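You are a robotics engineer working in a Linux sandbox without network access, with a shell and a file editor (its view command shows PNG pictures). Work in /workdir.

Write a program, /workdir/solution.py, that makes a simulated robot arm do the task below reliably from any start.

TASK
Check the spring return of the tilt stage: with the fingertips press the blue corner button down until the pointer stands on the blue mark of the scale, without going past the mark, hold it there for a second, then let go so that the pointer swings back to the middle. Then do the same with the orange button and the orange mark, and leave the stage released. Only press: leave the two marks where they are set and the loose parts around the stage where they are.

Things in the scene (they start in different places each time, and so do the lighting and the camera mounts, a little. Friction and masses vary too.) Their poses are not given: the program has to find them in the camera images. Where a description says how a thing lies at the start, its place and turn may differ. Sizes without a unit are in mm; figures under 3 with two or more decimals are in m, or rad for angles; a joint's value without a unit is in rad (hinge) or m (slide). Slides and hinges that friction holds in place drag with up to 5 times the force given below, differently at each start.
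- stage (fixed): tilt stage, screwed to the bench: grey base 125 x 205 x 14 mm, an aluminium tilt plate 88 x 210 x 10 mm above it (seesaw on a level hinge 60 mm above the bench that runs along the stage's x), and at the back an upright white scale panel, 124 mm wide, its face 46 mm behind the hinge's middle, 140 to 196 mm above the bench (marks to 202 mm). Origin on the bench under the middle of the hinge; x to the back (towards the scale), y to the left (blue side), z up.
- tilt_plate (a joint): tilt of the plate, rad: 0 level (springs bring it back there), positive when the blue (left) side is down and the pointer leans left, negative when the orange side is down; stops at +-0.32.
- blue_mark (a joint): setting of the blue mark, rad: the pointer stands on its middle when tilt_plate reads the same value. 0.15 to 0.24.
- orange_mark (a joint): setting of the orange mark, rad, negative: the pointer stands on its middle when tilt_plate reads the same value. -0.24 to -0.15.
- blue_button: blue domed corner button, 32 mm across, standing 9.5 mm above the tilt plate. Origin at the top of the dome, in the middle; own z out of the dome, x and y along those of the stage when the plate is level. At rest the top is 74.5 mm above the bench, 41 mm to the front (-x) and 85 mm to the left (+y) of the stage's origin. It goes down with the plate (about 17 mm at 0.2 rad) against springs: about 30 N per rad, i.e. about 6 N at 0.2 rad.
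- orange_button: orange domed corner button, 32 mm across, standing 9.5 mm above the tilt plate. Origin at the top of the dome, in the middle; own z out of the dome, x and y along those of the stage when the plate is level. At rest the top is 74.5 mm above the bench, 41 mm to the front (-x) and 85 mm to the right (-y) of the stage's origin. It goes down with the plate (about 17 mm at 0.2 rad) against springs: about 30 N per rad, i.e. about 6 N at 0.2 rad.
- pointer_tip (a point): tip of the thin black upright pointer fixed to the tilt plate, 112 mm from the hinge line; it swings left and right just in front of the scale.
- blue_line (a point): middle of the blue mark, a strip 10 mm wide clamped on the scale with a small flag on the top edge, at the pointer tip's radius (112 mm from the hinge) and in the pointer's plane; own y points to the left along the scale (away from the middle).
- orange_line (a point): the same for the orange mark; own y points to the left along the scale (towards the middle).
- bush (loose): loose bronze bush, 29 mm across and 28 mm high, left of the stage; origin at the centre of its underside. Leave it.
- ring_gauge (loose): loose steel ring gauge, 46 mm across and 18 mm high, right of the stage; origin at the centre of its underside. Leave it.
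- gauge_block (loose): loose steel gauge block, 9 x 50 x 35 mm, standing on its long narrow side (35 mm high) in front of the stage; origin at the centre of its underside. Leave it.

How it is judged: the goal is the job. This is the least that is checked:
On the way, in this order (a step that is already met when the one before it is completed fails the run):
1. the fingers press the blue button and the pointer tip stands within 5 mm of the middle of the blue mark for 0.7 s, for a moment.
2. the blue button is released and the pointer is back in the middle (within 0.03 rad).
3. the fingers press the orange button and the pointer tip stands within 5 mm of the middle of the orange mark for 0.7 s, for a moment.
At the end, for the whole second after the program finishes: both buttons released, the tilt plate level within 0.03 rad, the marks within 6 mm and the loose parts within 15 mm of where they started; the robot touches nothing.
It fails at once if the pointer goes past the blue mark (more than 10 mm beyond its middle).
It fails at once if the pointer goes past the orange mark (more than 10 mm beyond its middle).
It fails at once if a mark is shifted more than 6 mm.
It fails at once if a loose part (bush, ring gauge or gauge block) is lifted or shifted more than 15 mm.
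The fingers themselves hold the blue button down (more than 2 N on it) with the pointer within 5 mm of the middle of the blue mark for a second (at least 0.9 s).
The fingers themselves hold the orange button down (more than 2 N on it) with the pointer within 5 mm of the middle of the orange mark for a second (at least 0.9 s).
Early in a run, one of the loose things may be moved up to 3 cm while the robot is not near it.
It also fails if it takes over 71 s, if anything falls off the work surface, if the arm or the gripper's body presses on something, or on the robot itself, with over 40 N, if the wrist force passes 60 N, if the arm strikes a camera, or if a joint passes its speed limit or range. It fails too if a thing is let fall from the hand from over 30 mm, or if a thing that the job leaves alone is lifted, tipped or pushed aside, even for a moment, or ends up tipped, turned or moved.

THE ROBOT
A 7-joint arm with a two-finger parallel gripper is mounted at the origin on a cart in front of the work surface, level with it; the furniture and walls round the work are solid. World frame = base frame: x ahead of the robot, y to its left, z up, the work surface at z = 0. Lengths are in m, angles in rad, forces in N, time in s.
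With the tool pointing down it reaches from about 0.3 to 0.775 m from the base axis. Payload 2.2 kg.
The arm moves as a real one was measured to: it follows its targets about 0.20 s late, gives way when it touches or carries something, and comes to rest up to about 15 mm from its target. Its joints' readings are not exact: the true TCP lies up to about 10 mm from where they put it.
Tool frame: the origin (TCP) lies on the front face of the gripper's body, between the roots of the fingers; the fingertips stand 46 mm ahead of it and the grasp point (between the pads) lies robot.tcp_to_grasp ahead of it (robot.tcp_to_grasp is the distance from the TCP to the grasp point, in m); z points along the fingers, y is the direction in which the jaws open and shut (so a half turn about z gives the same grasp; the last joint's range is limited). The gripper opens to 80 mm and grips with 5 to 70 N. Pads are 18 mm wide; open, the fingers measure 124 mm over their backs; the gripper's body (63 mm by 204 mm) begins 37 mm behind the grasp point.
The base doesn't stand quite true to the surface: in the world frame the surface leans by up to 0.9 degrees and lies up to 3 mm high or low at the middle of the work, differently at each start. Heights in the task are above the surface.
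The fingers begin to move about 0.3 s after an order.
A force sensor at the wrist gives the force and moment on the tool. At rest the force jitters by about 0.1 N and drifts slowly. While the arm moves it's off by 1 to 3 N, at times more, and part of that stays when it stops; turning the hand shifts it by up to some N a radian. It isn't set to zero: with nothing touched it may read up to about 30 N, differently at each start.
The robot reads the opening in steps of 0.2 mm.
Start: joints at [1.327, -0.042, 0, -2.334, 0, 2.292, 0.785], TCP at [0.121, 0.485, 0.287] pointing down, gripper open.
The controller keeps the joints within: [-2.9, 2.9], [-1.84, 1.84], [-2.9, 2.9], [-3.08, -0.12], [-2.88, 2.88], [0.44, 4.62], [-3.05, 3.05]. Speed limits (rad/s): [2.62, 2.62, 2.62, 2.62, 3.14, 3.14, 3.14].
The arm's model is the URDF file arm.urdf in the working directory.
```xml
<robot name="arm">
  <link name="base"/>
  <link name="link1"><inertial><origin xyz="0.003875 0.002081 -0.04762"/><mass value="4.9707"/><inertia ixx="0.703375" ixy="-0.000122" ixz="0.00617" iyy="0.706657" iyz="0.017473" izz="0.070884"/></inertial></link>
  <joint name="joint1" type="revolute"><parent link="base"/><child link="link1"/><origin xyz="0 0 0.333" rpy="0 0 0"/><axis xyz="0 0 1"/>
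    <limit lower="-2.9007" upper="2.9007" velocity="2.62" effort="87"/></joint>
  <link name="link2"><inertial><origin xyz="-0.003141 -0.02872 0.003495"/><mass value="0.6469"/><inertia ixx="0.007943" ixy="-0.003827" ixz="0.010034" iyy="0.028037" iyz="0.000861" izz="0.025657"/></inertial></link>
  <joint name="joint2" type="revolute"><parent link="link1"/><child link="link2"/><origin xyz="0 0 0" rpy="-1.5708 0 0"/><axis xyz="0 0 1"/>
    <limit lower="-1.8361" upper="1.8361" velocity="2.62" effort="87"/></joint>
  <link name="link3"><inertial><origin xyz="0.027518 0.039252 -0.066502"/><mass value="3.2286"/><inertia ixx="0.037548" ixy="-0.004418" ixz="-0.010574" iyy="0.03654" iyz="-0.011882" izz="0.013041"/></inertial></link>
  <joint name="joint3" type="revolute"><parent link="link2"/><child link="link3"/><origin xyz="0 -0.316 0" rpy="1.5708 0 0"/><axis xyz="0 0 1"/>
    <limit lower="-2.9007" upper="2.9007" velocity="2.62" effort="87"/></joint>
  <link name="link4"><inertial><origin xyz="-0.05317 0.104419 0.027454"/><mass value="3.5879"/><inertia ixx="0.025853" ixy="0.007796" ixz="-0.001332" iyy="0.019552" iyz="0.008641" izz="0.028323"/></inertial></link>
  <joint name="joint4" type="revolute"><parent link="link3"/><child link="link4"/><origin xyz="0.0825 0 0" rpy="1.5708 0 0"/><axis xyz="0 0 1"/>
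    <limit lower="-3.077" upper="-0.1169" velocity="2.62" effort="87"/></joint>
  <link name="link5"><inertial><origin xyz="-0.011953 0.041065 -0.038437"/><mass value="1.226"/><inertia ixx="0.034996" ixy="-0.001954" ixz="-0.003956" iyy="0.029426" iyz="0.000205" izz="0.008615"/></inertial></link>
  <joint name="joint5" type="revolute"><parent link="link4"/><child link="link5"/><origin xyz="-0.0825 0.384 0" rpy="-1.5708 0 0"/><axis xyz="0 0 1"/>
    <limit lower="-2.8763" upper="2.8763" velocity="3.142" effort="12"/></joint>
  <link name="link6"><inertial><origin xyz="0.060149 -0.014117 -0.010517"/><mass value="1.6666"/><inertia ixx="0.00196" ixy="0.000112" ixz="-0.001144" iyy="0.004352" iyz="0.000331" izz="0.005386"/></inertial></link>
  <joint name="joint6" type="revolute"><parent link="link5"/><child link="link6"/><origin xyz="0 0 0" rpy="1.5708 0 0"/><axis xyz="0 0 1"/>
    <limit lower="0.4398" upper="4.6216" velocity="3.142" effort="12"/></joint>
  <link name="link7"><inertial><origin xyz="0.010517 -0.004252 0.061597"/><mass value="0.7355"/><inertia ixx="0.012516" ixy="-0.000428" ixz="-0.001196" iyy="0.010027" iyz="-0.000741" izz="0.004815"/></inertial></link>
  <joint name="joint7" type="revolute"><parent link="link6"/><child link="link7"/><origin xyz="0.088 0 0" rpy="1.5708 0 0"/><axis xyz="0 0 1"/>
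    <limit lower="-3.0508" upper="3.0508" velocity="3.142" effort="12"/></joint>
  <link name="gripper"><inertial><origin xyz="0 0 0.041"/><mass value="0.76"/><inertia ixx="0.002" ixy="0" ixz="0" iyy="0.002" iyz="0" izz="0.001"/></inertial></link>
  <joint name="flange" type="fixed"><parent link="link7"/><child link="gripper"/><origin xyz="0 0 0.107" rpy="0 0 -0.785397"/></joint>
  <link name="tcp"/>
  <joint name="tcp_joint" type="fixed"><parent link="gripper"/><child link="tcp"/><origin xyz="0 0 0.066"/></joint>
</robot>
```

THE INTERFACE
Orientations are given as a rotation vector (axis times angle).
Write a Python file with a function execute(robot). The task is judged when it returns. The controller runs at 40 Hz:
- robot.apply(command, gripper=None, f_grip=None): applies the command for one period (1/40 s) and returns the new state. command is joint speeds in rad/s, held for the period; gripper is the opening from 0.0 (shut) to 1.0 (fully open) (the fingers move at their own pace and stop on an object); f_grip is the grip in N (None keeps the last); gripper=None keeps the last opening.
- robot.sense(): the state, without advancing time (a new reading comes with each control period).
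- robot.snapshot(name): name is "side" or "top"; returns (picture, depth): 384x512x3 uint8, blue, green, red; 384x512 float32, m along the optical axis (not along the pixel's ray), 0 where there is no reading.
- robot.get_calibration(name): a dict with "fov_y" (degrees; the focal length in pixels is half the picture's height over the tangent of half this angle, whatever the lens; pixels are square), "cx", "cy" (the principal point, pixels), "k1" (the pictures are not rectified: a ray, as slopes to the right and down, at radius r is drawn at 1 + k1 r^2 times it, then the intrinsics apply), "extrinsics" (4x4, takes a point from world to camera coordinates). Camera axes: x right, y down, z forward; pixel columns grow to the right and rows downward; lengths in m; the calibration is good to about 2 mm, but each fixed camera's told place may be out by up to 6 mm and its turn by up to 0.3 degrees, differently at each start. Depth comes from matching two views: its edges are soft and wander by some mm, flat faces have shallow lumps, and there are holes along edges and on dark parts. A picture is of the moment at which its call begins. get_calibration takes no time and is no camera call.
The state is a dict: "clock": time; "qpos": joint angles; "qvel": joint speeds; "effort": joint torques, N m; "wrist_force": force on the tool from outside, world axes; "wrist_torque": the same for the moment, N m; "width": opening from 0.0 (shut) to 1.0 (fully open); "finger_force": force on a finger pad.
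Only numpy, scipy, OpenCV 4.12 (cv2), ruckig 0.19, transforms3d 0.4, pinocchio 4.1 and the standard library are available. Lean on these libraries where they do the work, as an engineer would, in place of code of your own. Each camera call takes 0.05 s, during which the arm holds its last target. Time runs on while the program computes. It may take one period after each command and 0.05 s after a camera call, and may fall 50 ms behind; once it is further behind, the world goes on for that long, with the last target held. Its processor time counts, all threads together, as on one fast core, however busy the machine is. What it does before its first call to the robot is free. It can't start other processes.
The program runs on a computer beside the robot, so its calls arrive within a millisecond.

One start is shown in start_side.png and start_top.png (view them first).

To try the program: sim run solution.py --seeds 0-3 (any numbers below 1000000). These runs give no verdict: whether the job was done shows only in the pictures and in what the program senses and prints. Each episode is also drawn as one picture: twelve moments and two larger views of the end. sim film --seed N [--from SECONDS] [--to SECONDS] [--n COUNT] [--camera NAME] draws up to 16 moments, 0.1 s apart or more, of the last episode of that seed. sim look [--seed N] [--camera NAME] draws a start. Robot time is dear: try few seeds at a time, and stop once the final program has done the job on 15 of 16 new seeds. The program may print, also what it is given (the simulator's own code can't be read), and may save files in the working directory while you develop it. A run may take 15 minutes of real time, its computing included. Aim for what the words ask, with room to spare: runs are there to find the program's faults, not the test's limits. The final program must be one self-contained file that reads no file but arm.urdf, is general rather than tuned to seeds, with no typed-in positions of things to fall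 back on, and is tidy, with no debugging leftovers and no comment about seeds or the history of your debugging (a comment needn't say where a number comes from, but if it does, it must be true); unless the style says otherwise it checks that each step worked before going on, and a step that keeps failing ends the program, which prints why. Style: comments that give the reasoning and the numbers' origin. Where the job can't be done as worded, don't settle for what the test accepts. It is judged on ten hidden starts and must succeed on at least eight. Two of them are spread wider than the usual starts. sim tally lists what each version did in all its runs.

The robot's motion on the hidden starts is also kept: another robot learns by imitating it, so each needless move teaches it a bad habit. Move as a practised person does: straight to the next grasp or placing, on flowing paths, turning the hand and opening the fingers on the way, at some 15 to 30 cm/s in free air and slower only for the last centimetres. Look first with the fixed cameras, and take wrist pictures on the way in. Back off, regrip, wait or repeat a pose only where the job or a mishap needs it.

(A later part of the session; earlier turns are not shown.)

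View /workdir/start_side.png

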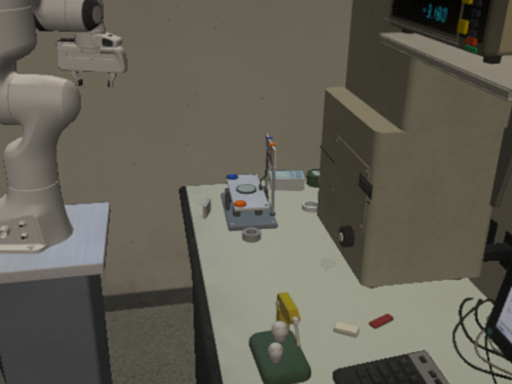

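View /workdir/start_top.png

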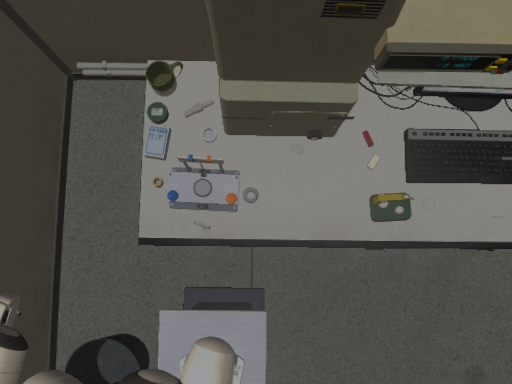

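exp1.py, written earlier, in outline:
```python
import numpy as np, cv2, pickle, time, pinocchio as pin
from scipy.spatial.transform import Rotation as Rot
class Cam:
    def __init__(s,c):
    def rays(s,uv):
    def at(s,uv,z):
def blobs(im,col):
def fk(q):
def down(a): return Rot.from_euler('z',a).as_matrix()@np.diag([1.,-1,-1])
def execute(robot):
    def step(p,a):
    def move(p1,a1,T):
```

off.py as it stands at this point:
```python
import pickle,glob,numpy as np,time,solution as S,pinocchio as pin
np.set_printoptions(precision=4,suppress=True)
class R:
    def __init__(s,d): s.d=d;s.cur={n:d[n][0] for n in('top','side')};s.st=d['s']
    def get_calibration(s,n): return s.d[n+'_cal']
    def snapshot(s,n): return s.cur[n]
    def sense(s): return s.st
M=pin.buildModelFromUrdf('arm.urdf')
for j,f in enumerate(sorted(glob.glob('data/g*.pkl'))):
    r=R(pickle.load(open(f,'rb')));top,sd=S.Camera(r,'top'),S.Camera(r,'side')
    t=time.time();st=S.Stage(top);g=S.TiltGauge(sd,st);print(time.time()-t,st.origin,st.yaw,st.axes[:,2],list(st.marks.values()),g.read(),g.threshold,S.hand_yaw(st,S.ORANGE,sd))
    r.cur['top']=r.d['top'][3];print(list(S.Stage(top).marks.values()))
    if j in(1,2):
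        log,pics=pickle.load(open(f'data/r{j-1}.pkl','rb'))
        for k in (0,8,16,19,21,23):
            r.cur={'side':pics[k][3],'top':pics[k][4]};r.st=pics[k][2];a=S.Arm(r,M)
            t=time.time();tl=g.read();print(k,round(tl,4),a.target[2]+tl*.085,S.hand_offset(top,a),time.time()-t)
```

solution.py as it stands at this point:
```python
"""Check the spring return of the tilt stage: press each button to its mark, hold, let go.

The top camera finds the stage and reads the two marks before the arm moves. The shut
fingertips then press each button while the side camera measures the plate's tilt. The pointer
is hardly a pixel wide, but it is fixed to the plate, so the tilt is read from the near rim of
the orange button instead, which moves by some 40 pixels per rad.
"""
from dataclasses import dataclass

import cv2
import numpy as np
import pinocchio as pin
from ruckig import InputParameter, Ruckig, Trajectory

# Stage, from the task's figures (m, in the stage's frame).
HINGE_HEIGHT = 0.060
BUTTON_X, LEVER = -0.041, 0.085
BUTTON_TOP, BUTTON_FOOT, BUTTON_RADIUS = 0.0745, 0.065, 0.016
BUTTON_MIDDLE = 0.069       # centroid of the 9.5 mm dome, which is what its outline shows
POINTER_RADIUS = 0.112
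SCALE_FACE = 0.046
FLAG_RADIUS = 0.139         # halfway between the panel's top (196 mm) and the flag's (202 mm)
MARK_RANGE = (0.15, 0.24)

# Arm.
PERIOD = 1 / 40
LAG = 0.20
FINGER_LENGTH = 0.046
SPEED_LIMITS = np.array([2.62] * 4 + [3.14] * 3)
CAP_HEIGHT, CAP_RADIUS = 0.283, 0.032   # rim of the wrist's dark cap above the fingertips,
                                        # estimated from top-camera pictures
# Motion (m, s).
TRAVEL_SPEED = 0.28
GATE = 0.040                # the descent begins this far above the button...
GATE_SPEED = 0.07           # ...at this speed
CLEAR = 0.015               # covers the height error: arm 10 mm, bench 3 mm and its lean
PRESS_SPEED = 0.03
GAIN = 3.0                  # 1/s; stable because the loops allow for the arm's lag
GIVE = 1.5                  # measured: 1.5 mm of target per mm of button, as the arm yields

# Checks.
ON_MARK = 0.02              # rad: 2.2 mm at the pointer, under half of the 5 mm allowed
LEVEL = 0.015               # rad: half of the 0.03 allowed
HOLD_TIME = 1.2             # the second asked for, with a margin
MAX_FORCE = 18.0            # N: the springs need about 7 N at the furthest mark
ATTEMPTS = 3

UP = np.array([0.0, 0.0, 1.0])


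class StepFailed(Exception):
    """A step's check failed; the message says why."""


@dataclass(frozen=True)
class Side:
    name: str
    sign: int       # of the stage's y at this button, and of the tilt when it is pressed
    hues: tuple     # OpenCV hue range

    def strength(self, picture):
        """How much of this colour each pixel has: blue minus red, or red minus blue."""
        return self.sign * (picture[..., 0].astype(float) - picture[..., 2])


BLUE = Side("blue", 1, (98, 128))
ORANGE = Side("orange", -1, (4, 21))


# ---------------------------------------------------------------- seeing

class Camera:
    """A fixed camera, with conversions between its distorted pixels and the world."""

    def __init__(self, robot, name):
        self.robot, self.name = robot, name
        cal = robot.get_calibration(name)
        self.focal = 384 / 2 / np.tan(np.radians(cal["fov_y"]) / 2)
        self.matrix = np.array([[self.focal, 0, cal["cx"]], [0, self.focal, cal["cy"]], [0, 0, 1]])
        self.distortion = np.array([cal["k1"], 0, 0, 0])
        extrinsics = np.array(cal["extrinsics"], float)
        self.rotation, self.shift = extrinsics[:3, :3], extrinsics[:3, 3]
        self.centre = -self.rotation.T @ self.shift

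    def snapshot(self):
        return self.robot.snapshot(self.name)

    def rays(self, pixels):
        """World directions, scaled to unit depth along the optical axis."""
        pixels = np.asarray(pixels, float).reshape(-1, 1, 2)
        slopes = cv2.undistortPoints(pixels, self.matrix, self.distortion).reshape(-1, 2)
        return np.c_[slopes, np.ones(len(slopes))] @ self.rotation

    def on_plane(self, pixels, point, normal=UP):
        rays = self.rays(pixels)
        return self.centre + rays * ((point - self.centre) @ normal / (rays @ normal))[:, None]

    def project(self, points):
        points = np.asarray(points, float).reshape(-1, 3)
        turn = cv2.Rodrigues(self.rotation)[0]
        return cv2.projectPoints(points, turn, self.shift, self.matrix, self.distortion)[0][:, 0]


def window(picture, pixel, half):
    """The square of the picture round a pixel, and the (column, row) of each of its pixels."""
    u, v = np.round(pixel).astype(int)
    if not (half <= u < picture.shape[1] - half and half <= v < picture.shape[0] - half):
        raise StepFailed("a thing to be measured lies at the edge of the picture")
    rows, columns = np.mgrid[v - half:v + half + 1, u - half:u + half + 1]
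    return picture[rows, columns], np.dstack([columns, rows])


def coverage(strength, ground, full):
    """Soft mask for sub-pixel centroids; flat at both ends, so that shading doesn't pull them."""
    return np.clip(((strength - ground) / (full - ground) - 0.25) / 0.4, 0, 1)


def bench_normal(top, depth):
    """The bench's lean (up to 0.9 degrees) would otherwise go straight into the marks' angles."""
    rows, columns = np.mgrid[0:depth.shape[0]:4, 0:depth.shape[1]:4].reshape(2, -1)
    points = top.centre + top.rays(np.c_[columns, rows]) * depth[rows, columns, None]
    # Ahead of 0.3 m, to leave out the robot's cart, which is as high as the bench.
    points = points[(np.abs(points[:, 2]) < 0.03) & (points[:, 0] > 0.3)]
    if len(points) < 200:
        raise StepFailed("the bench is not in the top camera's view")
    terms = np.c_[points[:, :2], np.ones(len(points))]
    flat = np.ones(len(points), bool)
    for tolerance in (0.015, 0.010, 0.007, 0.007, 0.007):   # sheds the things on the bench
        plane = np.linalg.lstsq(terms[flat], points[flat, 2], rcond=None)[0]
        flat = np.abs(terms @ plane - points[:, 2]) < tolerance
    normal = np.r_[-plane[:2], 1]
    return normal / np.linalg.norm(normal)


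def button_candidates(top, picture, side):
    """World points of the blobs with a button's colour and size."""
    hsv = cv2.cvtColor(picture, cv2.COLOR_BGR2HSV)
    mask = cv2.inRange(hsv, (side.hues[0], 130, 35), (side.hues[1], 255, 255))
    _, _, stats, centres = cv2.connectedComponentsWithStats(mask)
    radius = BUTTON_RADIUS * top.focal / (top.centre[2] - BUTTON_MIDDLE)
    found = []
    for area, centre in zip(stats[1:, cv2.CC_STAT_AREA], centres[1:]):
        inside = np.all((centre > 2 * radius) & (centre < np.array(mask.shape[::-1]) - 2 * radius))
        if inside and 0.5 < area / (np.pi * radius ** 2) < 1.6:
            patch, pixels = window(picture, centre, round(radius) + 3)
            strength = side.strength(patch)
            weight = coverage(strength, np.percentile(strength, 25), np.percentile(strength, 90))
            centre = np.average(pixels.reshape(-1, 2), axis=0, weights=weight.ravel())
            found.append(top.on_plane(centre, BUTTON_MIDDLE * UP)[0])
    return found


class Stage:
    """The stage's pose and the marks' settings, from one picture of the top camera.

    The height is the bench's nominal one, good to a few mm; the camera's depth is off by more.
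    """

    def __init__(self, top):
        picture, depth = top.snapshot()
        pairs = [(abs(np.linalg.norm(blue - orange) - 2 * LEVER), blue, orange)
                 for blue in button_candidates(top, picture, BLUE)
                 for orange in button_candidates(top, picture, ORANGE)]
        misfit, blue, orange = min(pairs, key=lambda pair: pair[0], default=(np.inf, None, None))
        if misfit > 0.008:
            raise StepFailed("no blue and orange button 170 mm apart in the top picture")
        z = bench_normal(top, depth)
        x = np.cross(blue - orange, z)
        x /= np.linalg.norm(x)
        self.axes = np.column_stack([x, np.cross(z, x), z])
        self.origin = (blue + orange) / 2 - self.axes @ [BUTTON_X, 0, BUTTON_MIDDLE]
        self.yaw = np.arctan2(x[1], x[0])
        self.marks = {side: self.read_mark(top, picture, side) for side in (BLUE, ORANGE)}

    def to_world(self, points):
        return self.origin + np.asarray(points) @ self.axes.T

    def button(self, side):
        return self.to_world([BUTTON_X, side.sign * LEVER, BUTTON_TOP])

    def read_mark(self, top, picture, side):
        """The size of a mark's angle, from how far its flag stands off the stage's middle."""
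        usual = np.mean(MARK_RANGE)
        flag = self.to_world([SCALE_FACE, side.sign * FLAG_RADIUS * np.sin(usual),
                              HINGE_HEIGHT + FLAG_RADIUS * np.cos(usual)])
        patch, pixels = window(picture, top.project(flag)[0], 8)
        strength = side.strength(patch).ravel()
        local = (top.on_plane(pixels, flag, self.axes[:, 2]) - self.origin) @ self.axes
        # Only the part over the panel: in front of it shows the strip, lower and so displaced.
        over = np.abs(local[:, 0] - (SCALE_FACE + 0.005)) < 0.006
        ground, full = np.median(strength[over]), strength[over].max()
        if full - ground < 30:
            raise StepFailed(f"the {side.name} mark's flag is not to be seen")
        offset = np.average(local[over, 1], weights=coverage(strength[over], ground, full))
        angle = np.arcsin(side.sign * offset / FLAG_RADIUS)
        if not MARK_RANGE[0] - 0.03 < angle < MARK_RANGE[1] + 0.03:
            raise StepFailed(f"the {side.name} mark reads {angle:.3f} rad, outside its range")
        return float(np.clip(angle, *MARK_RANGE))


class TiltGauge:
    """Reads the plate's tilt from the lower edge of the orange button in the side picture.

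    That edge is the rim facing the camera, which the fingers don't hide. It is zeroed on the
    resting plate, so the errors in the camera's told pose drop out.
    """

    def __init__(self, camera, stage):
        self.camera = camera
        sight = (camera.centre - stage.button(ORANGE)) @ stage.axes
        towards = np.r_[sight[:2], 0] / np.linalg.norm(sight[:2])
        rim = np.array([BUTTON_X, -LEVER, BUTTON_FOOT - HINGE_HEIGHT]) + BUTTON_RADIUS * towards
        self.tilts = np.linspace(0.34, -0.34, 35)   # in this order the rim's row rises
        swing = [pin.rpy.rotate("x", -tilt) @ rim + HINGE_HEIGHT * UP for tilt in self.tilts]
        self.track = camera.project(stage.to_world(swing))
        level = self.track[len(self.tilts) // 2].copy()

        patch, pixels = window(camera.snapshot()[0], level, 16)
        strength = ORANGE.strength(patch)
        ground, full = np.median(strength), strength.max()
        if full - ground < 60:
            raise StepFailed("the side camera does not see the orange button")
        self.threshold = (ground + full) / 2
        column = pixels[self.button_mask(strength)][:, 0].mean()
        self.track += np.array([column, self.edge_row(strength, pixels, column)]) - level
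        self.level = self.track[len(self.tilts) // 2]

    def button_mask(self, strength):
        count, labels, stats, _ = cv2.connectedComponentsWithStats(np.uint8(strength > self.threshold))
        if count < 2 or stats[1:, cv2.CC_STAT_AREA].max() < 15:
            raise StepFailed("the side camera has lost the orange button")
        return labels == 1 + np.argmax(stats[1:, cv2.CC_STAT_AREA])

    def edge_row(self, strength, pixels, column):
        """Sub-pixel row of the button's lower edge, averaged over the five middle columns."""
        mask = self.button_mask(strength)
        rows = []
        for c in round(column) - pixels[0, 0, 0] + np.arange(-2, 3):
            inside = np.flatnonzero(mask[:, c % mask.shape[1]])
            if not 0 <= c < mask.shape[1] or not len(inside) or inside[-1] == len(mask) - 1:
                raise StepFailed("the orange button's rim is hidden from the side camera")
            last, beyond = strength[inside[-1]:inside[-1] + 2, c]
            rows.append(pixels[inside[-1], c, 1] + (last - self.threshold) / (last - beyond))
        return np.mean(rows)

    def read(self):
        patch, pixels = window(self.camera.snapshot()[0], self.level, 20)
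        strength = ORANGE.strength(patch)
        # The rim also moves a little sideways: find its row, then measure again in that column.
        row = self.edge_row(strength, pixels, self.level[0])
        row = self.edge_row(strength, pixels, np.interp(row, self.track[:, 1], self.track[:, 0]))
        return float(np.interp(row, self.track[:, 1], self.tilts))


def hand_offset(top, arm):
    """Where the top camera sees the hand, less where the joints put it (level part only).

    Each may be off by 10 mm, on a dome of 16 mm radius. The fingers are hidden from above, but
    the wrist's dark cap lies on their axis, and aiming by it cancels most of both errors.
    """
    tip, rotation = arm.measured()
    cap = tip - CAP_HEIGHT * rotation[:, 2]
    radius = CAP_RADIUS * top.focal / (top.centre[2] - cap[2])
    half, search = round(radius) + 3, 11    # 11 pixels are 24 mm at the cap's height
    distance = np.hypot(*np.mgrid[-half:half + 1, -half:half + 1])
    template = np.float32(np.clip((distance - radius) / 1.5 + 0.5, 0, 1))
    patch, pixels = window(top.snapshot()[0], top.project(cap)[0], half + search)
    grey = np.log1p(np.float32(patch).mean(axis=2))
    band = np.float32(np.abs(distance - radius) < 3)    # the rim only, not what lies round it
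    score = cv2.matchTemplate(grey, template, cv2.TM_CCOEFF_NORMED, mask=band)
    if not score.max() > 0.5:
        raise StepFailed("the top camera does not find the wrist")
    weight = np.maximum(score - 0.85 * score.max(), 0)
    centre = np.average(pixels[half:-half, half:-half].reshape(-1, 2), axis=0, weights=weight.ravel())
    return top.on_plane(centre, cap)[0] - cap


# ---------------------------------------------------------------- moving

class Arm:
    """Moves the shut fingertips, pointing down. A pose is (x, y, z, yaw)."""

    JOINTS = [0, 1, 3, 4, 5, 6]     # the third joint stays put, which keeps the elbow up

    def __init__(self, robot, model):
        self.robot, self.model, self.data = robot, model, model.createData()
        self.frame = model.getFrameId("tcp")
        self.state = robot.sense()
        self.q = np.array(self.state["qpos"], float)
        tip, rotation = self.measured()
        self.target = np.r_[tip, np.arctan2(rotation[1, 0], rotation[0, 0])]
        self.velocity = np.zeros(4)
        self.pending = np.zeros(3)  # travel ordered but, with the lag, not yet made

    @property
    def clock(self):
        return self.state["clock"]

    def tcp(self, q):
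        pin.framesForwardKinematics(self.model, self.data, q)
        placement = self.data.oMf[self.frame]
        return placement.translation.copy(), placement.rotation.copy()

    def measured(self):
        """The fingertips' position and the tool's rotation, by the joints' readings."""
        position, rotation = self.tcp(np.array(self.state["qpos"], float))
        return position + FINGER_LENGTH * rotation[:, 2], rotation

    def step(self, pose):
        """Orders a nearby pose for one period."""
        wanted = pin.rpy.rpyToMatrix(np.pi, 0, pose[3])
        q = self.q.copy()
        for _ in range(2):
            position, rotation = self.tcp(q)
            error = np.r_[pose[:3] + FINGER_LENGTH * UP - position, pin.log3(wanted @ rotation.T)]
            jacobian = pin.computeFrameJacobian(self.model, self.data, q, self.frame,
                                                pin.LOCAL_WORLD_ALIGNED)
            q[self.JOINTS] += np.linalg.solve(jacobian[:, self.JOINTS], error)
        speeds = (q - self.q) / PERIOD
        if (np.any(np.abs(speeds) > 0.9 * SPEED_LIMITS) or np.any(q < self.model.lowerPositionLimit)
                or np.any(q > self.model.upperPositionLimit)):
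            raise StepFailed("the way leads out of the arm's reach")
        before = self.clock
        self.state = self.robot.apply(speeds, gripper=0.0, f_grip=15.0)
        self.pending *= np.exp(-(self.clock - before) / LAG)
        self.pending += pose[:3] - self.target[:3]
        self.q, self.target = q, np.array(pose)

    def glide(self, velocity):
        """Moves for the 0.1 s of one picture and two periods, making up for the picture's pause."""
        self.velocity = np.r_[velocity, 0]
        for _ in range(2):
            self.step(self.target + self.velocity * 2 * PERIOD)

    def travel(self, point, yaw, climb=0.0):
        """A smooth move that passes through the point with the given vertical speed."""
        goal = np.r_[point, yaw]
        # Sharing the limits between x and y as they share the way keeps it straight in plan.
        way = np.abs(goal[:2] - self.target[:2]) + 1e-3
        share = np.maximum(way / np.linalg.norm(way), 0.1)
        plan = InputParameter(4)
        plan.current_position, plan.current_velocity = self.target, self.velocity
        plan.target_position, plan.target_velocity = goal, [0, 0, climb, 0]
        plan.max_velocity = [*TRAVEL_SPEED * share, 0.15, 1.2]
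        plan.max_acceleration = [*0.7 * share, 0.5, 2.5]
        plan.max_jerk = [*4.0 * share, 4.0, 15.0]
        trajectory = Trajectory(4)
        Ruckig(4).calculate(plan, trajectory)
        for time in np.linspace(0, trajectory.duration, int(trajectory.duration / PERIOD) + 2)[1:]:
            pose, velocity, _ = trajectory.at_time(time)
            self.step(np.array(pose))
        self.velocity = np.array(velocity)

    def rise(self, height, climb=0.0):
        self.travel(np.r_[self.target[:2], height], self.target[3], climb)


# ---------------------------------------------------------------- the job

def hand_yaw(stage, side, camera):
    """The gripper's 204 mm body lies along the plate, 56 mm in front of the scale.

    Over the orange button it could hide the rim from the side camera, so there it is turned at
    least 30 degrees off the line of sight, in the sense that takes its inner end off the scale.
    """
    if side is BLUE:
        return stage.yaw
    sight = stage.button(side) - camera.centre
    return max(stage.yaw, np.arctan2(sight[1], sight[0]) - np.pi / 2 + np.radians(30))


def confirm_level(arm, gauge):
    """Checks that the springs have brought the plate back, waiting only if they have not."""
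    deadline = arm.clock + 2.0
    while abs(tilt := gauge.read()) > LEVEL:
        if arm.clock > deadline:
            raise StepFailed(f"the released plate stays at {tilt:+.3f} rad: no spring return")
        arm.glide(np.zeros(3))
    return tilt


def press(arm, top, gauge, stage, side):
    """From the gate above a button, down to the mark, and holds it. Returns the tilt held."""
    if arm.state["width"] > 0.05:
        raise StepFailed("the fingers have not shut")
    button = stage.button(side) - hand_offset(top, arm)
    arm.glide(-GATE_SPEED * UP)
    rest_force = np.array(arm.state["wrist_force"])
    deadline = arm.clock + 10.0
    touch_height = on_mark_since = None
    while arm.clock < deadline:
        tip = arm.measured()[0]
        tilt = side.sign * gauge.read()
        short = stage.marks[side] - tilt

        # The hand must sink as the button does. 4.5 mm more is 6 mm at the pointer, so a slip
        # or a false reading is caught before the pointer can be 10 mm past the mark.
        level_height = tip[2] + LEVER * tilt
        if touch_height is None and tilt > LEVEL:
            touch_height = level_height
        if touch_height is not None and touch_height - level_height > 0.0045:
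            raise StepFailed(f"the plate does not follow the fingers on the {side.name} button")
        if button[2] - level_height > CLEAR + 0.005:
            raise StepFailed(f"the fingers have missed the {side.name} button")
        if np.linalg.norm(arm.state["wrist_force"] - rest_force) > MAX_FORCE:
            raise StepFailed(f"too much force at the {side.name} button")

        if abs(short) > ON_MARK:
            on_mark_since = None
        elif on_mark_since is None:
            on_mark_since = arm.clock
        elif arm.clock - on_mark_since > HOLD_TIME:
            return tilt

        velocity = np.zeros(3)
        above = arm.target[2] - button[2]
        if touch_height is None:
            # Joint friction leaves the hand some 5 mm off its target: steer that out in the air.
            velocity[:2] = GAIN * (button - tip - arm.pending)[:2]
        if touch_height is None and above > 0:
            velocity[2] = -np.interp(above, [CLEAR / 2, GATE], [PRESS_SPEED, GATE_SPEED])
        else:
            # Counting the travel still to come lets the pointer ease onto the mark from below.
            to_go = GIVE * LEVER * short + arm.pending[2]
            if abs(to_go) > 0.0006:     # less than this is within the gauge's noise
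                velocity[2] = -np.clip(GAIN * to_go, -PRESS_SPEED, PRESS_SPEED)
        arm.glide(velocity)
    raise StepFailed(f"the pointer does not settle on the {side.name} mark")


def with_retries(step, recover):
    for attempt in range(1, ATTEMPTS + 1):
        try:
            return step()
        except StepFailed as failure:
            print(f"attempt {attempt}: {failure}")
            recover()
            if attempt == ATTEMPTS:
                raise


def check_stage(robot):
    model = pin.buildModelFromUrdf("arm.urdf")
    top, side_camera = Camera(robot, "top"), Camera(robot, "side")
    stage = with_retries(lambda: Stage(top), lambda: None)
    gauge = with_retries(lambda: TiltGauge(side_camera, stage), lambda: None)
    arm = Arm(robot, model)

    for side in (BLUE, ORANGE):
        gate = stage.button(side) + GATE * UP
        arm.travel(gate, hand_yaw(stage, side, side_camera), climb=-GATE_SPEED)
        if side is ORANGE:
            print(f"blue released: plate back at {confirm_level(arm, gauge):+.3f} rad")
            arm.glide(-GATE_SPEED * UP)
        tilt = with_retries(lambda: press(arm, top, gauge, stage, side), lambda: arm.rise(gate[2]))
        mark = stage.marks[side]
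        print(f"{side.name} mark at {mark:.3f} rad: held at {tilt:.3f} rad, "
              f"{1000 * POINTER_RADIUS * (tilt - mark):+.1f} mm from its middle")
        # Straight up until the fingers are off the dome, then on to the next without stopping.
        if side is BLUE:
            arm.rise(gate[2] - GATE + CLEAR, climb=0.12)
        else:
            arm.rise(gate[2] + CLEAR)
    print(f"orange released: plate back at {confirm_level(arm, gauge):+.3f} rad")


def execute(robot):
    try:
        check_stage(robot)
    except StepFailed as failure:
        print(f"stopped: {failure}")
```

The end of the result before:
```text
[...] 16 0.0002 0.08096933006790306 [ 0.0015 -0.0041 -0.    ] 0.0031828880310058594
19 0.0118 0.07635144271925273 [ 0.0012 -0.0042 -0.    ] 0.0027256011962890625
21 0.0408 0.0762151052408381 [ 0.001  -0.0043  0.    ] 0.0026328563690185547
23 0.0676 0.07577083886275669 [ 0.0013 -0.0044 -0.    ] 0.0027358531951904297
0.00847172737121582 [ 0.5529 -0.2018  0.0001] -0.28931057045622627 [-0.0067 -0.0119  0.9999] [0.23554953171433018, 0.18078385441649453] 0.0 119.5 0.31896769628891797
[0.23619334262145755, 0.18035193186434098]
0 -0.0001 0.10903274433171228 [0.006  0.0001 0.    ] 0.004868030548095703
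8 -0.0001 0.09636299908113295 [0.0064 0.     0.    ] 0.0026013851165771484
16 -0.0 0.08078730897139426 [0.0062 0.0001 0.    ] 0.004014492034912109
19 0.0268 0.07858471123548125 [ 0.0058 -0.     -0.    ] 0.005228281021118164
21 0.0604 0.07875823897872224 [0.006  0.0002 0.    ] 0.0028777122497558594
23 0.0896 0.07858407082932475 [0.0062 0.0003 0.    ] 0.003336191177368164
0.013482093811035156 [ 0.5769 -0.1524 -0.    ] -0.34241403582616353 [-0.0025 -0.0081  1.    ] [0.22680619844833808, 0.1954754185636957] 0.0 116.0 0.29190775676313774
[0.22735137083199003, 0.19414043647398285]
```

```bash
cd /workdir; cat > mkdev.sh <<'E'
cat solution.py > dev.py
cat >> dev.py <<'F'

import pickle,time as _t
_exec,_press,_ho,_read=execute,press,hand_offset,TiltGauge.read
L={'log':[],'hold':[],'off':[],'tilt':[],'first':{}}
class W:
    def __init__(s,r): s.r=r
    def __getattr__(s,n): return getattr(s.r,n)
    def apply(s,c,**k):
        st=s.r.apply(c,**k);L['log'].append((c,st));return st
    def snapshot(s,n):
        p=s.r.snapshot(n);L['first'].setdefault(n,p);L['last']=p[0];return p
def press(arm,top,gauge,stage,side):
    r=_press(arm,top,gauge,stage,side);sd=L['last']
    L['hold'].append((r,sd,top.snapshot()[0],arm.measured()[0],len(L['log'])));L['stage']=(stage.origin,stage.axes,list(stage.marks.values()));return r
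def hand_offset(top,arm):
    o=_ho(top,arm);L['off'].append((o,L['last']));print('offset',np.round(o*1e3,1));return o
def read(s):
    t=_read(s);L['tilt'].append((len(L['log']),t));return t
TiltGauge.read=read
def execute(robot):
    for n in('top','side'):L[n+'_cal']=robot.get_calibration(n)
    _exec(W(robot));f=f'/workdir/data/d{_t.time():.2f}.pkl';print(f);pickle.dump(L,open(f,'wb'))
F
E
sh mkdev.sh; sim run dev.py --seeds 0-1
cat > an.py <<'E'
import pickle,glob,sys,numpy as np,cv2,solution as S
from exp1 import fk
np.set_printoptions(precision=1,suppress=True,linewidth=160)
L=pickle.load(open(sorted(glob.glob('data/d*.pkl'))[int(sys.argv[1])],'rb'))
P=np.array([fk(s['qpos'])[0] for c,s in L['log']]);t=np.array([s['clock'] for c,s in L['log']]);T=dict(L['tilt'])
o,A,m=L['stage'];print(m)
for i in range(1,len(P)):
    if i in T or i%6==0 and not any(i+k in T for k in(-1,1)):
        j=i-1;k=max(j-2,0)
        print(f'{t[j]:.2f}',(P[j]-o)@A*1e3,f'v={np.linalg.norm(P[j]-P[k])/(t[j]-t[k]+1e-9)*100:.1f}',L['log'][j][1]['wrist_force']-L['log'][0][1]['wrist_force'],f'{T[i]:.3f}' if i in T else '')
E
python an.py -1
```

```text
seed 0: ran (14.47 s)
  peaks (forces smoothed over 0.04 s; joint_speed as a share of its limit): {'wrist_N': 9.51, 'joint_speed': 0.47}
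  printed:
    offset [ 4.7 -0.1  0. ]
    blue mark at 0.227 rad: held at 0.223 rad, -0.4 mm from its middle
    blue released: plate back at -0.000 rad
    offset [ 4.2 -0.9  0. ]
    orange mark at 0.196 rad: held at 0.191 rad, -0.5 mm from its middle
    orange released: plate back at -0.000 rad
    /workdir/data/d1799215641.54.pkl
seed 1: ran (13.82 s)
  peaks (forces smoothed over 0.04 s; joint_speed as a share of its limit): {'wrist_N': 7.91, 'joint_speed': 0.25}
  printed:
    offset [-3.1  6.4 -0. ]
    blue mark at 0.164 rad: held at 0.161 rad, -0.3 mm from its middle
    blue released: plate back at -0.000 rad
    offset [-3.6  5.6  0. ]
    orange mark at 0.202 rad: held at 0.199 rad, -0.4 mm from its middle
    orange released: plate back at +0.000 rad
    /workdir/data/d1799215632.41.pkl
seed 0 drawn, picture: /workdir/pics/film_8_0.png
seed 1 drawn, picture: /workdir/pics/film_8_1.png
2 run
[0.22664253196375034, 0.19566612795247085]
0.25 [-644.   449.6  236.8] v=0.0 [-0.1 -0.1 -0.1] 
0.40 [-642.9  449.1  236.3] v=2.0 [-1.1  0.5  0.8] 
0.55 [-634.   444.7  230.7] v=10.7 [-1.1  1.2 -1.2] 
0.70 [-611.3  435.9  220.2] v=21.2 [-2.1  0.8 -0. ] 
0.85 [-575.9  419.5  210.9] v=28.8 [ 0.6 -1.6 -0.1] 
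1.00 [-536.7  398.1  205. ] v=30.2 [ 1.5  0.3 -1.6] 
1.15 [-499.5  374.7  200.2] v=29.1 [ 2.1 -0.  -0.2] 
1.30 [-464.   351.1  195.2] v=28.4 [-1.  -0.9 -0.6] 
1.45 [-428.9  327.8  189.9] v=28.2 [ 1.4 -2.7 -0.2] 
1.60 [-394.1  304.7  184.7] v=28.0 [1.9 0.8 0.6] 
1.75 [-359.9  281.   181.8] v=27.6 [ 1.8  0.2 -0.6] 
1.90 [-326.5  257.1  179. ] v=27.5 [ 3.2 -1.7  0.3] 
2.05 [-294.8  231.8  173.2] v=27.1 [ 4.3 -1.3  0.3] 
2.20 [-262.   208.7  168.2] v=26.9 [ 0.3 -3.   0.3] 
2.35 [-227.7  187.1  163.6] v=27.4 [ 2.5 -1.8 -0.8] 
2.50 [-192.7  165.3  158.7] v=27.8 [ 1.4 -2.7 -0.7] 
2.65 [-157.4  143.4  153.4] v=28.0 [ 3.1 -3.   0.4] 
2.80 [-121.7  122.3  147.6] v=27.8 [ 4.  -3.  -2.1] 
2.95 [-87.6 102.6 140.9] v=25.5 [ 4.  -3.7  1.1] 
3.10 [-62.   87.5 132.6] v=17.7 [ 4.1 -2.8  0.8] 
3.30 [-47.   80.7 120.3] v=7.9 [ 3.  -4.9 -0.3] 0.000
3.40 [-46.2  81.  114.4] v=6.0 [ 2.1 -4.5  0.5] 0.000
3.50 [-47.1  81.5 108.6] v=5.9 [ 3.  -3.6 -0.8] 0.000
3.60 [-48.5  82.6 103.1] v=5.8 [ 1.8 -3.6 -1.1] 0.000
3.70 [-49.3  83.7  97.9] v=5.4 [ 2.4 -4.2  0.2] 0.000
3.80 [-49.7  84.3  93.1] v=4.9 [ 2.8 -4.1  0.2] 0.000
3.90 [-49.6  84.3  88.8] v=4.3 [ 2.6 -4.4 -0.9] 0.000
4.00 [-49.   84.4  85.2] v=3.7 [ 1.7 -3.4 -0.3] -0.000
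4.10 [-48.3  84.6  82. ] v=3.3 [ 2.1 -4.   1. ] 0.001
4.20 [-47.8  84.7  79.4] v=2.7 [ 2.  -3.3  1.6] 0.028
4.30 [-47.7  84.9  77.3] v=2.1 [ 1.3 -2.9  2.2] 0.051
4.40 [-47.7  85.1  75.4] v=1.9 [ 0.4 -2.4  2.5] 0.073
4.50 [-47.7  85.2  73.5] v=1.9 [ 0.9 -2.5  2.8] 0.094
4.60 [-47.7  85.4  71.5] v=1.9 [ 0.9 -2.2  3.8] 0.115
4.70 [-47.7  85.4  69.6] v=2.0 [ 0.1 -2.8  4.5] 0.137
4.80 [-47.6  85.5  67.7] v=1.8 [ 0.  -2.6  4.7] 0.159
4.90 [-47.6  85.5  66.3] v=1.4 [ 0.2 -2.6  5.7] 0.175
5.00 [-47.6  85.5  65.4] v=0.9 [-0.1 -2.6  6. ] 0.184
5.10 [-47.6  85.5  64.9] v=0.5 [-0.6 -2.6  5.9] 0.188
5.20 [-47.6  85.5  64.5] v=0.3 [-0.6 -3.   6.1] 0.196
5.30 [-47.6  85.5  64.2] v=0.3 [-0.3 -2.9  6.3] 0.200
5.40 [-47.6  85.5  63.9] v=0.3 [-0.8 -2.7  6.4] 0.203
5.50 [-47.6  85.5  63.5] v=0.3 [-0.9 -3.2  6.8] 0.206
5.60 [-47.6  85.5  63.3] v=0.3 [-0.8 -3.4  7. ] 0.207
5.70 [-47.6  85.5  63. ] v=0.2 [-0.8 -3.3  7.2] 0.209
5.80 [-47.6  85.5  62.8] v=0.2 [-0.7 -3.4  7.1] 0.215
5.90 [-47.6  85.5  62.6] v=0.2 [-0.7 -3.7  7.5] 0.218
6.00 [-47.6  85.5  62.4] v=0.2 [-0.5 -3.6  7.5] 0.221
6.10 [-47.6  85.5  62.4] v=0.1 [-0.8 -3.5  7.5] 0.223
6.20 [-47.6  85.5  62.4] v=0.0 [-0.8 -3.6  7.4] 0.223
6.30 [-47.6  85.5  62.4] v=0.0 [-0.9 -3.7  7.3] 0.223
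6.40 [-47.6  85.5  62.4] v=0.0 [-0.9 -3.7  7.3] 0.223
6.50 [-47.6  85.5  62.4] v=0.0 [-0.8 -3.5  7.3] 0.223
6.60 [-47.6  85.5  62.4] v=0.0 [-0.8 -3.7  7.4] 0.223
6.70 [-47.6  85.5  62.4] v=0.0 [-0.9 -3.6  7.3] 0.223
6.80 [-47.6  85.5  62.4] v=0.0 [-0.8 -3.6  7.5] 0.223
6.95 [-47.6  85.5  62.4] v=0.0 [-0.9 -3.6  7.4] 
7.10 [-47.5  85.5  62.4] v=0.0 [-1.1 -3.5  7.4] 
7.25 [-47.4  85.5  62.5] v=0.2 [-3.3 -3.3  7. ] 
7.40 [-47.   85.6  65.5] v=3.6 [-3.3 -2.2  4.9] 
7.55 [-43.1  86.7  77.3] v=10.2 [ 3.1 -3.6 -0.5] 
7.70 [-38.5  87.8  92.3] v=9.8 [ 2.6 -3.  -0.6] 
7.85 [-36.   81.6 103.2] v=9.7 [ 3.5 -2.1  0.9] 
8.00 [-32.2  57.  107.6] v=21.2 [ 1.5 -3.1  0.1] 
8.15 [-30.3  15.1 108.6] v=30.3 [ 0.3 -4.5 -0.6] 
8.30 [-30.  -30.6 110.7] v=29.6 [ 3.8 -4.3  0.2] 
8.45 [-30.7 -66.6 113.8] v=20.6 [-0.1 -4.   0.5] 
8.60 [-31.9 -84.9 115.7] v=8.1 [ 2.4 -3.7 -0.2] -0.000
8.80 [-36.  -86.7 112.5] v=3.3 [ 2.9 -1.8 -0.2] -0.000
8.90 [-38.6 -85.8 109.4] v=4.2 [ 2.3 -2.5  0. ] -0.000
9.00 [-40.4 -85.2 104.5] v=5.2 [ 2.4 -2.9  0.9] -0.000
9.10 [-42.3 -84.3  98.6] v=6.3 [ 1.7 -2.3 -0. ] -0.000
9.20 [-44.  -83.6  93. ] v=5.9 [ 2.5 -2.7 -0.5] -0.000
9.30 [-44.9 -83.4  88.4] v=4.8 [ 2.2 -2.3 -0.5] -0.000
9.40 [-45.3 -83.4  84.7] v=3.7 [ 1.8 -2.1  0.6] -0.000
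9.50 [-45.4 -83.5  81.6] v=3.0 [ 1.7 -2.4  0.6] -0.012
9.60 [-45.3 -83.5  79.4] v=2.2 [ 2.3 -3.4  2.2] -0.038
9.70 [-45.3 -83.6  77.6] v=1.8 [ 1.3 -3.2  2.1] -0.056
9.80 [-45.3 -83.8  75.9] v=1.7 [ 1.1 -3.   2.7] -0.074
9.90 [-45.3 -83.9  74. ] v=1.9 [ 0.5 -2.8  3. ] -0.096
10.00 [-45.3 -84.   72.1] v=1.9 [ 0.9 -2.6  3.6] -0.119
10.10 [-45.2 -84.1  70.4] v=1.7 [ 1.1 -3.   4.4] -0.140
10.20 [-45.2 -84.1  69.1] v=1.3 [ 0.7 -2.7  4.5] -0.152
10.30 [-45.2 -84.1  68.3] v=0.8 [ 0.8 -3.2  5.1] -0.164
10.40 [-45.2 -84.1  67.9] v=0.5 [ 0.5 -2.7  5.2] -0.169
10.50 [-45.2 -84.1  67.6] v=0.3 [ 0.8 -2.8  5.4] -0.172
10.60 [-45.2 -84.1  67.3] v=0.2 [ 1.  -2.7  5.5] -0.173
10.70 [-45.2 -84.1  67.1] v=0.2 [ 1.  -2.7  5.6] -0.175
10.80 [-45.2 -84.1  66.9] v=0.2 [ 0.5 -2.8  5.5] -0.178
10.90 [-45.2 -84.1  66.6] v=0.3 [ 0.9 -2.5  5.8] -0.181
11.00 [-45.2 -84.1  66.4] v=0.2 [ 0.9 -2.3  5.6] -0.185
11.10 [-45.2 -84.1  66.2] v=0.2 [ 0.8 -2.5  5.7] -0.189
11.20 [-45.2 -84.1  66. ] v=0.1 [ 0.8 -2.1  5.7] -0.190
11.30 [-45.2 -84.1  66. ] v=0.0 [ 0.8 -2.2  5.8] -0.190
11.40 [-45.2 -84.1  66. ] v=0.0 [ 0.6 -2.2  6. ] -0.190
11.50 [-45.2 -84.1  66. ] v=0.0 [ 0.7 -2.   5.7] -0.190
11.60 [-45.2 -84.1  66. ] v=0.0 [ 0.6 -2.1  5.8] -0.190
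11.70 [-45.2 -84.1  66. ] v=0.0 [ 0.7 -2.2  5.7] -0.190
11.80 [-45.2 -84.1  66. ] v=0.0 [ 0.8 -2.1  5.9] -0.191
11.90 [-45.2 -84.1  65.9] v=0.0 [ 0.9 -2.2  5.7] -0.191
12.00 [-45.2 -84.1  65.9] v=0.0 [ 0.8 -2.1  5.9] -0.191
12.10 [-45.2 -84.1  65.9] v=0.0 [ 0.7 -2.2  5.7] -0.191
12.25 [-45.2 -84.1  65.9] v=0.0 [ 0.9 -2.1  5.8] 
12.40 [-45.2 -84.1  65.9] v=0.0 [ 0.7 -2.1  5.9] 
12.55 [-45.2 -84.1  66. ] v=0.2 [ 0.5 -1.8  5.7] 
12.70 [-44.  -84.2  69.9] v=4.4 [-0.5 -1.9  2.5] 
12.85 [-41.9 -84.2  82.8] v=10.6 [ 1.5 -2.  -0.4] 
13.00 [-40.4 -84.1 102. ] v=13.3 [ 2.6 -3.4  0.2]
```

```bash
cd /workdir; cat > hv.py <<'E'
import pickle,glob,sys,numpy as np,cv2,solution as S
from scipy.ndimage import map_coordinates as mc
class R:
    def __init__(s,d): s.d=d
    def get_calibration(s,n): return s.d[n+'_cal']
def crop(im,uv,h,k):
    u,v=np.int32(np.round(uv));return cv2.resize(im[v-h:v+h,u-h:u+h],None,fx=k,fy=k,interpolation=cv2.INTER_CUBIC),lambda p:np.int32((p-[u-h,v-h]+.5)*k)
rows=[]
for f in sorted(glob.glob('data/d*.pkl'))[-int(sys.argv[1]):]:
    L=pickle.load(open(f,'rb'));top,sd=S.Camera(R(L),'top'),S.Camera(R(L),'side');o,A,m=L['stage'];row=[]
    def line(th,r=np.linspace(.055,.085,12),x=.040): return o+np.c_[x+0*r,r*np.sin(th),.06+r*np.cos(th)]@A.T
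    def fit(im,c):
        ths=c+np.linspace(-.12,.12,121);g=im.astype(float).mean(2)
        sc=np.array([mc(g,top.project(line(t))[:,::-1].T,order=3).mean() for t in ths]);w=np.maximum(sc.min()+.35*(np.median(sc)-sc.min())-sc,0);return (w@ths)/w.sum()
    z=fit(L['first']['top'][0],0);out=f'{f[-14:]} rest {z:+.3f} '
    for (r,s_im,t_im,tip,n),sg,mk in zip(L['hold'],(1,-1),m):
        out+=f'| mark {mk:.3f} gauge {r:.3f} pointer(top) {sg*fit(t_im,sg*r):.3f} '
        c,tf=crop(sd_im:=s_im,sd.project(o+A@[0,sg*.04,.115])[0],50,4);row.append(c)
        c,tf=crop(t_im,top.project(o+A@[.04,0,.15])[0],20,10)
        for p in top.project(line(sg*mk,np.array([.04,.112,.139]))): cv2.circle(c,tuple(tf(p)),2,(0,255,0),-1)
        row.append(c)
    print(out);rows.append(np.hstack(row))
cv2.imwrite('pics/a.png',np.vstack(rows))
E
python hv.py 2
```

View /workdir/pics/a.png

```text
9215632.41.pkl rest +0.006 | mark 0.164 gauge 0.161 pointer(top) 0.177 | mark 0.202 gauge 0.199 pointer(top) 0.218 
9215641.54.pkl rest -0.001 | mark 0.227 gauge 0.223 pointer(top) 0.238 | mark 0.196 gauge 0.191 pointer(top) 0.204
```

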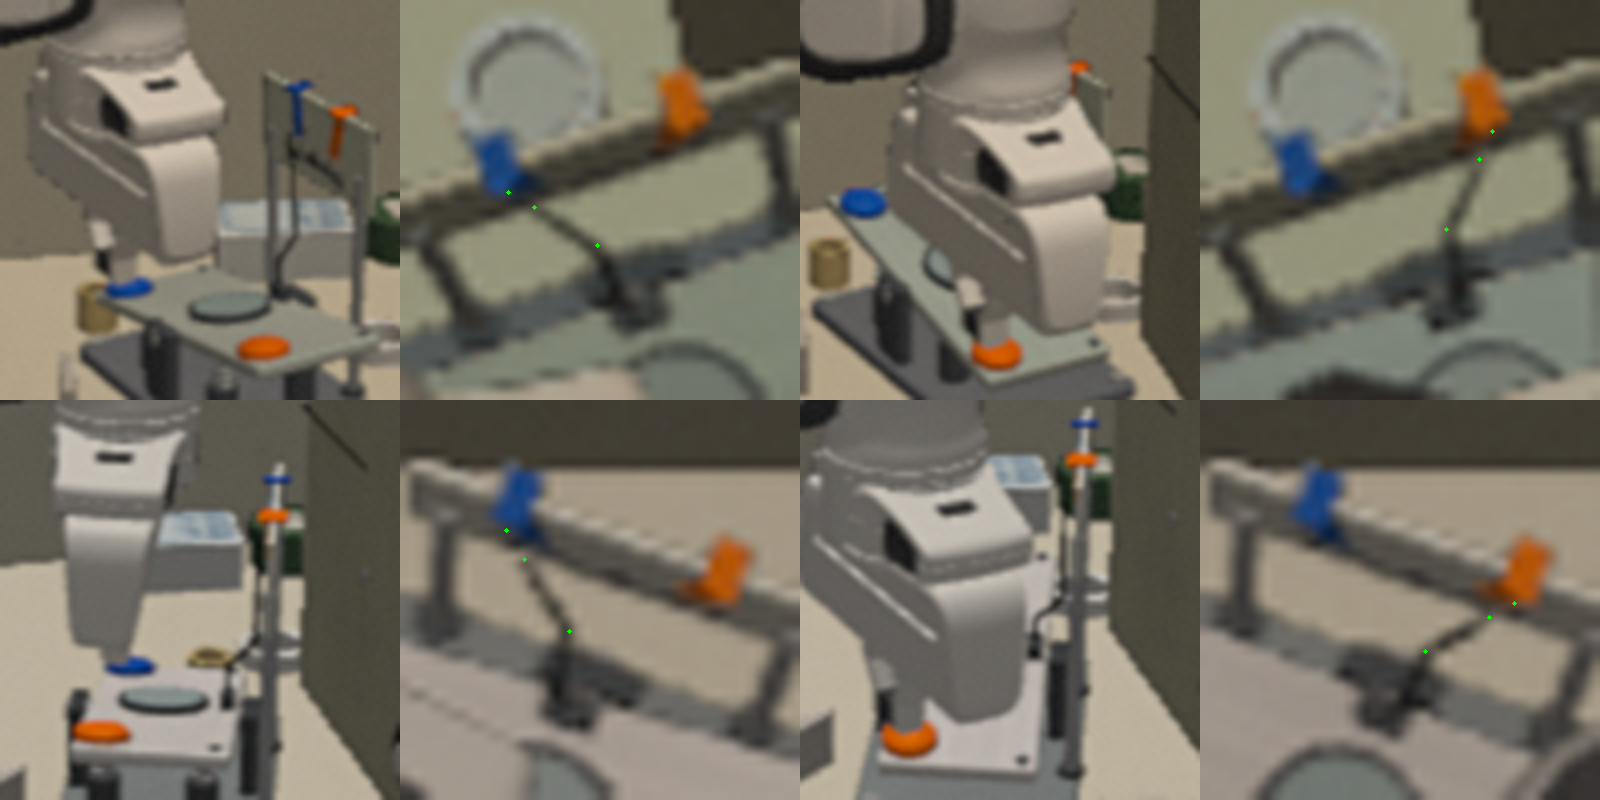

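```bash
cd /workdir; python - <<'E'
s=open('solution.py').read()
def rep(a,b):
    global s
    assert s.count(a)==1,a
    s=s.replace(a,b)
rep('''    hues: tuple     # OpenCV hue range

    def strength(self, picture):
        """How much of this colour each pixel has: blue minus red, or red minus blue."""
        return self.sign * (picture[..., 0].astype(float) - picture[..., 2])


BLUE = Side("blue", 1, (98, 128))
ORANGE = Side("orange", -1, (4, 21))
''','''    hues: tuple     # OpenCV hue range
    mix: tuple      # weights on blue, green and red that give zero for grey

    def strength(self, picture):
        """How much of this colour each pixel has; linear, so edge pixels show their share."""
        return picture @ np.array(self.mix, float)


BLUE = Side("blue", 1, (98, 128), (1, 0, -1))
ORANGE = Side("orange", -1, (4, 21), (0, -1, 1))    # red less green leaves out yellow and bronze
''')
rep("if full - ground < 60:","if full - ground < 40:")
rep("if full - ground < 30:","if full - ground < 25:")
rep("least 30 degrees","least 25 degrees");rep("np.radians(30)","np.radians(25)")
rep('''            to_go = GIVE * LEVER * short + arm.pending[2]
''','''            # Against the springs the lag is shorter than in the air, by the same factor GIVE.
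            to_go = GIVE * LEVER * short + arm.pending[2] / GIVE
''')
rep('''            arm.rise(gate[2] + CLEAR)
''','''            arm.rise(gate[2])
    arm.settle()
''')
rep('''self.target[3], climb)
''','''self.target[3], climb)

    def settle(self):
        """Lets the lagging arm finish its move."""
        for _ in range(round(2 * LAG / PERIOD)):
            self.step(self.target)
''')
open('solution.py','w').write(s)
E
python off.py | grep -v '^[0-9]* -\?0.000'; for i in $(seq 100 123); do sim look --seed $i --camera top >/dev/null; done; ls pics | head -40
python - <<'E'
import cv2,numpy as np,glob
T=[cv2.imread(f) for f in sorted(glob.glob('/workdir/pics/look_1??*.png'))];print(len(T),T[0].shape)
T=[t[90:260,130:430] for t in T]
cv2.imwrite('/workdir/pics/a.png',np.vstack([np.hstack(T[i:i+4]) for i in range(0,24,4)]))
E
```

View /workdir/pics/a.png

```text
0.0181276798248291 [ 0.5755 -0.0143 -0.0004] 0.3126039954394131 [ 0.0107 -0.004   0.9999] [0.1641337279382896, 0.20246167484654673] 0.0 61.0 0.3126039954394131
[0.16360760511416106, 0.20286962183429547]
0.009567975997924805 [ 0.5249 -0.2076  0.0007] 0.05942558924824342 [-0.0165 -0.0003  0.9999] [0.17189591099676838, 0.18565846744075928] 0.0 67.0 0.19848077510341328
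[0.17237335763598208, 0.1850020743779492]
19 0.0097 0.07616999505102952 [ 0.0012 -0.0042 -0.    ] 0.0030455589294433594
21 0.0388 0.07604493984817358 [ 0.001  -0.0043  0.    ] 0.003183126449584961
23 0.0677 0.0757741687346114 [ 0.0013 -0.0044 -0.    ] 0.0030269622802734375
0.011515617370605469 [ 0.553  -0.2018  0.0001] -0.28835392968609763 [-0.0067 -0.0119  0.9999] [0.23501253932790456, 0.18136608084249473] 0.0 63.5 0.23154850160592627
[0.235609287278727, 0.18079043990379445]
8 0.0 0.09637153910723102 [0.0064 0.     0.    ] 0.0025396347045898438
19 0.0275 0.07863935579941927 [ 0.0058 -0.     -0.    ] 0.002229928970336914
21 0.0579 0.07854916576451784 [0.006  0.0002 0.    ] 0.0023698806762695312
23 0.089 0.07853773419655843 [0.0062 0.0003 0.    ] 0.0025930404663085938
0.009243488311767578 [ 0.577  -0.1525 -0.    ] -0.34192470424565413 [-0.0025 -0.0081  1.    ] [0.22681207331316794, 0.19488850191899693] 0.0 65.5 0.20457145633379997
[0.22743612044685066, 0.1943095088201015]
a.png
all.png
film_6_2.png
film_6_3.png
film_8_0.png
film_8_1.png
h.png
look_1.png
look_10.png
look_11.png
look_12.png
look_13.png
look_14.png
look_15.png
look_16.png
look_17.png
look_18.png
look_19.png
look_20.png
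look_21.png
look_22.png
look_23.png
look_24.png
look_25.png
look_26.png
look_3.png
look_4.png
look_5.png
look_6.png
look_7.png
look_8.png
look_9.png
side.png
top.png
Traceback (most recent call last):
  File "<stdin>", line 2, in <module>
IndexError: list index out of range
```

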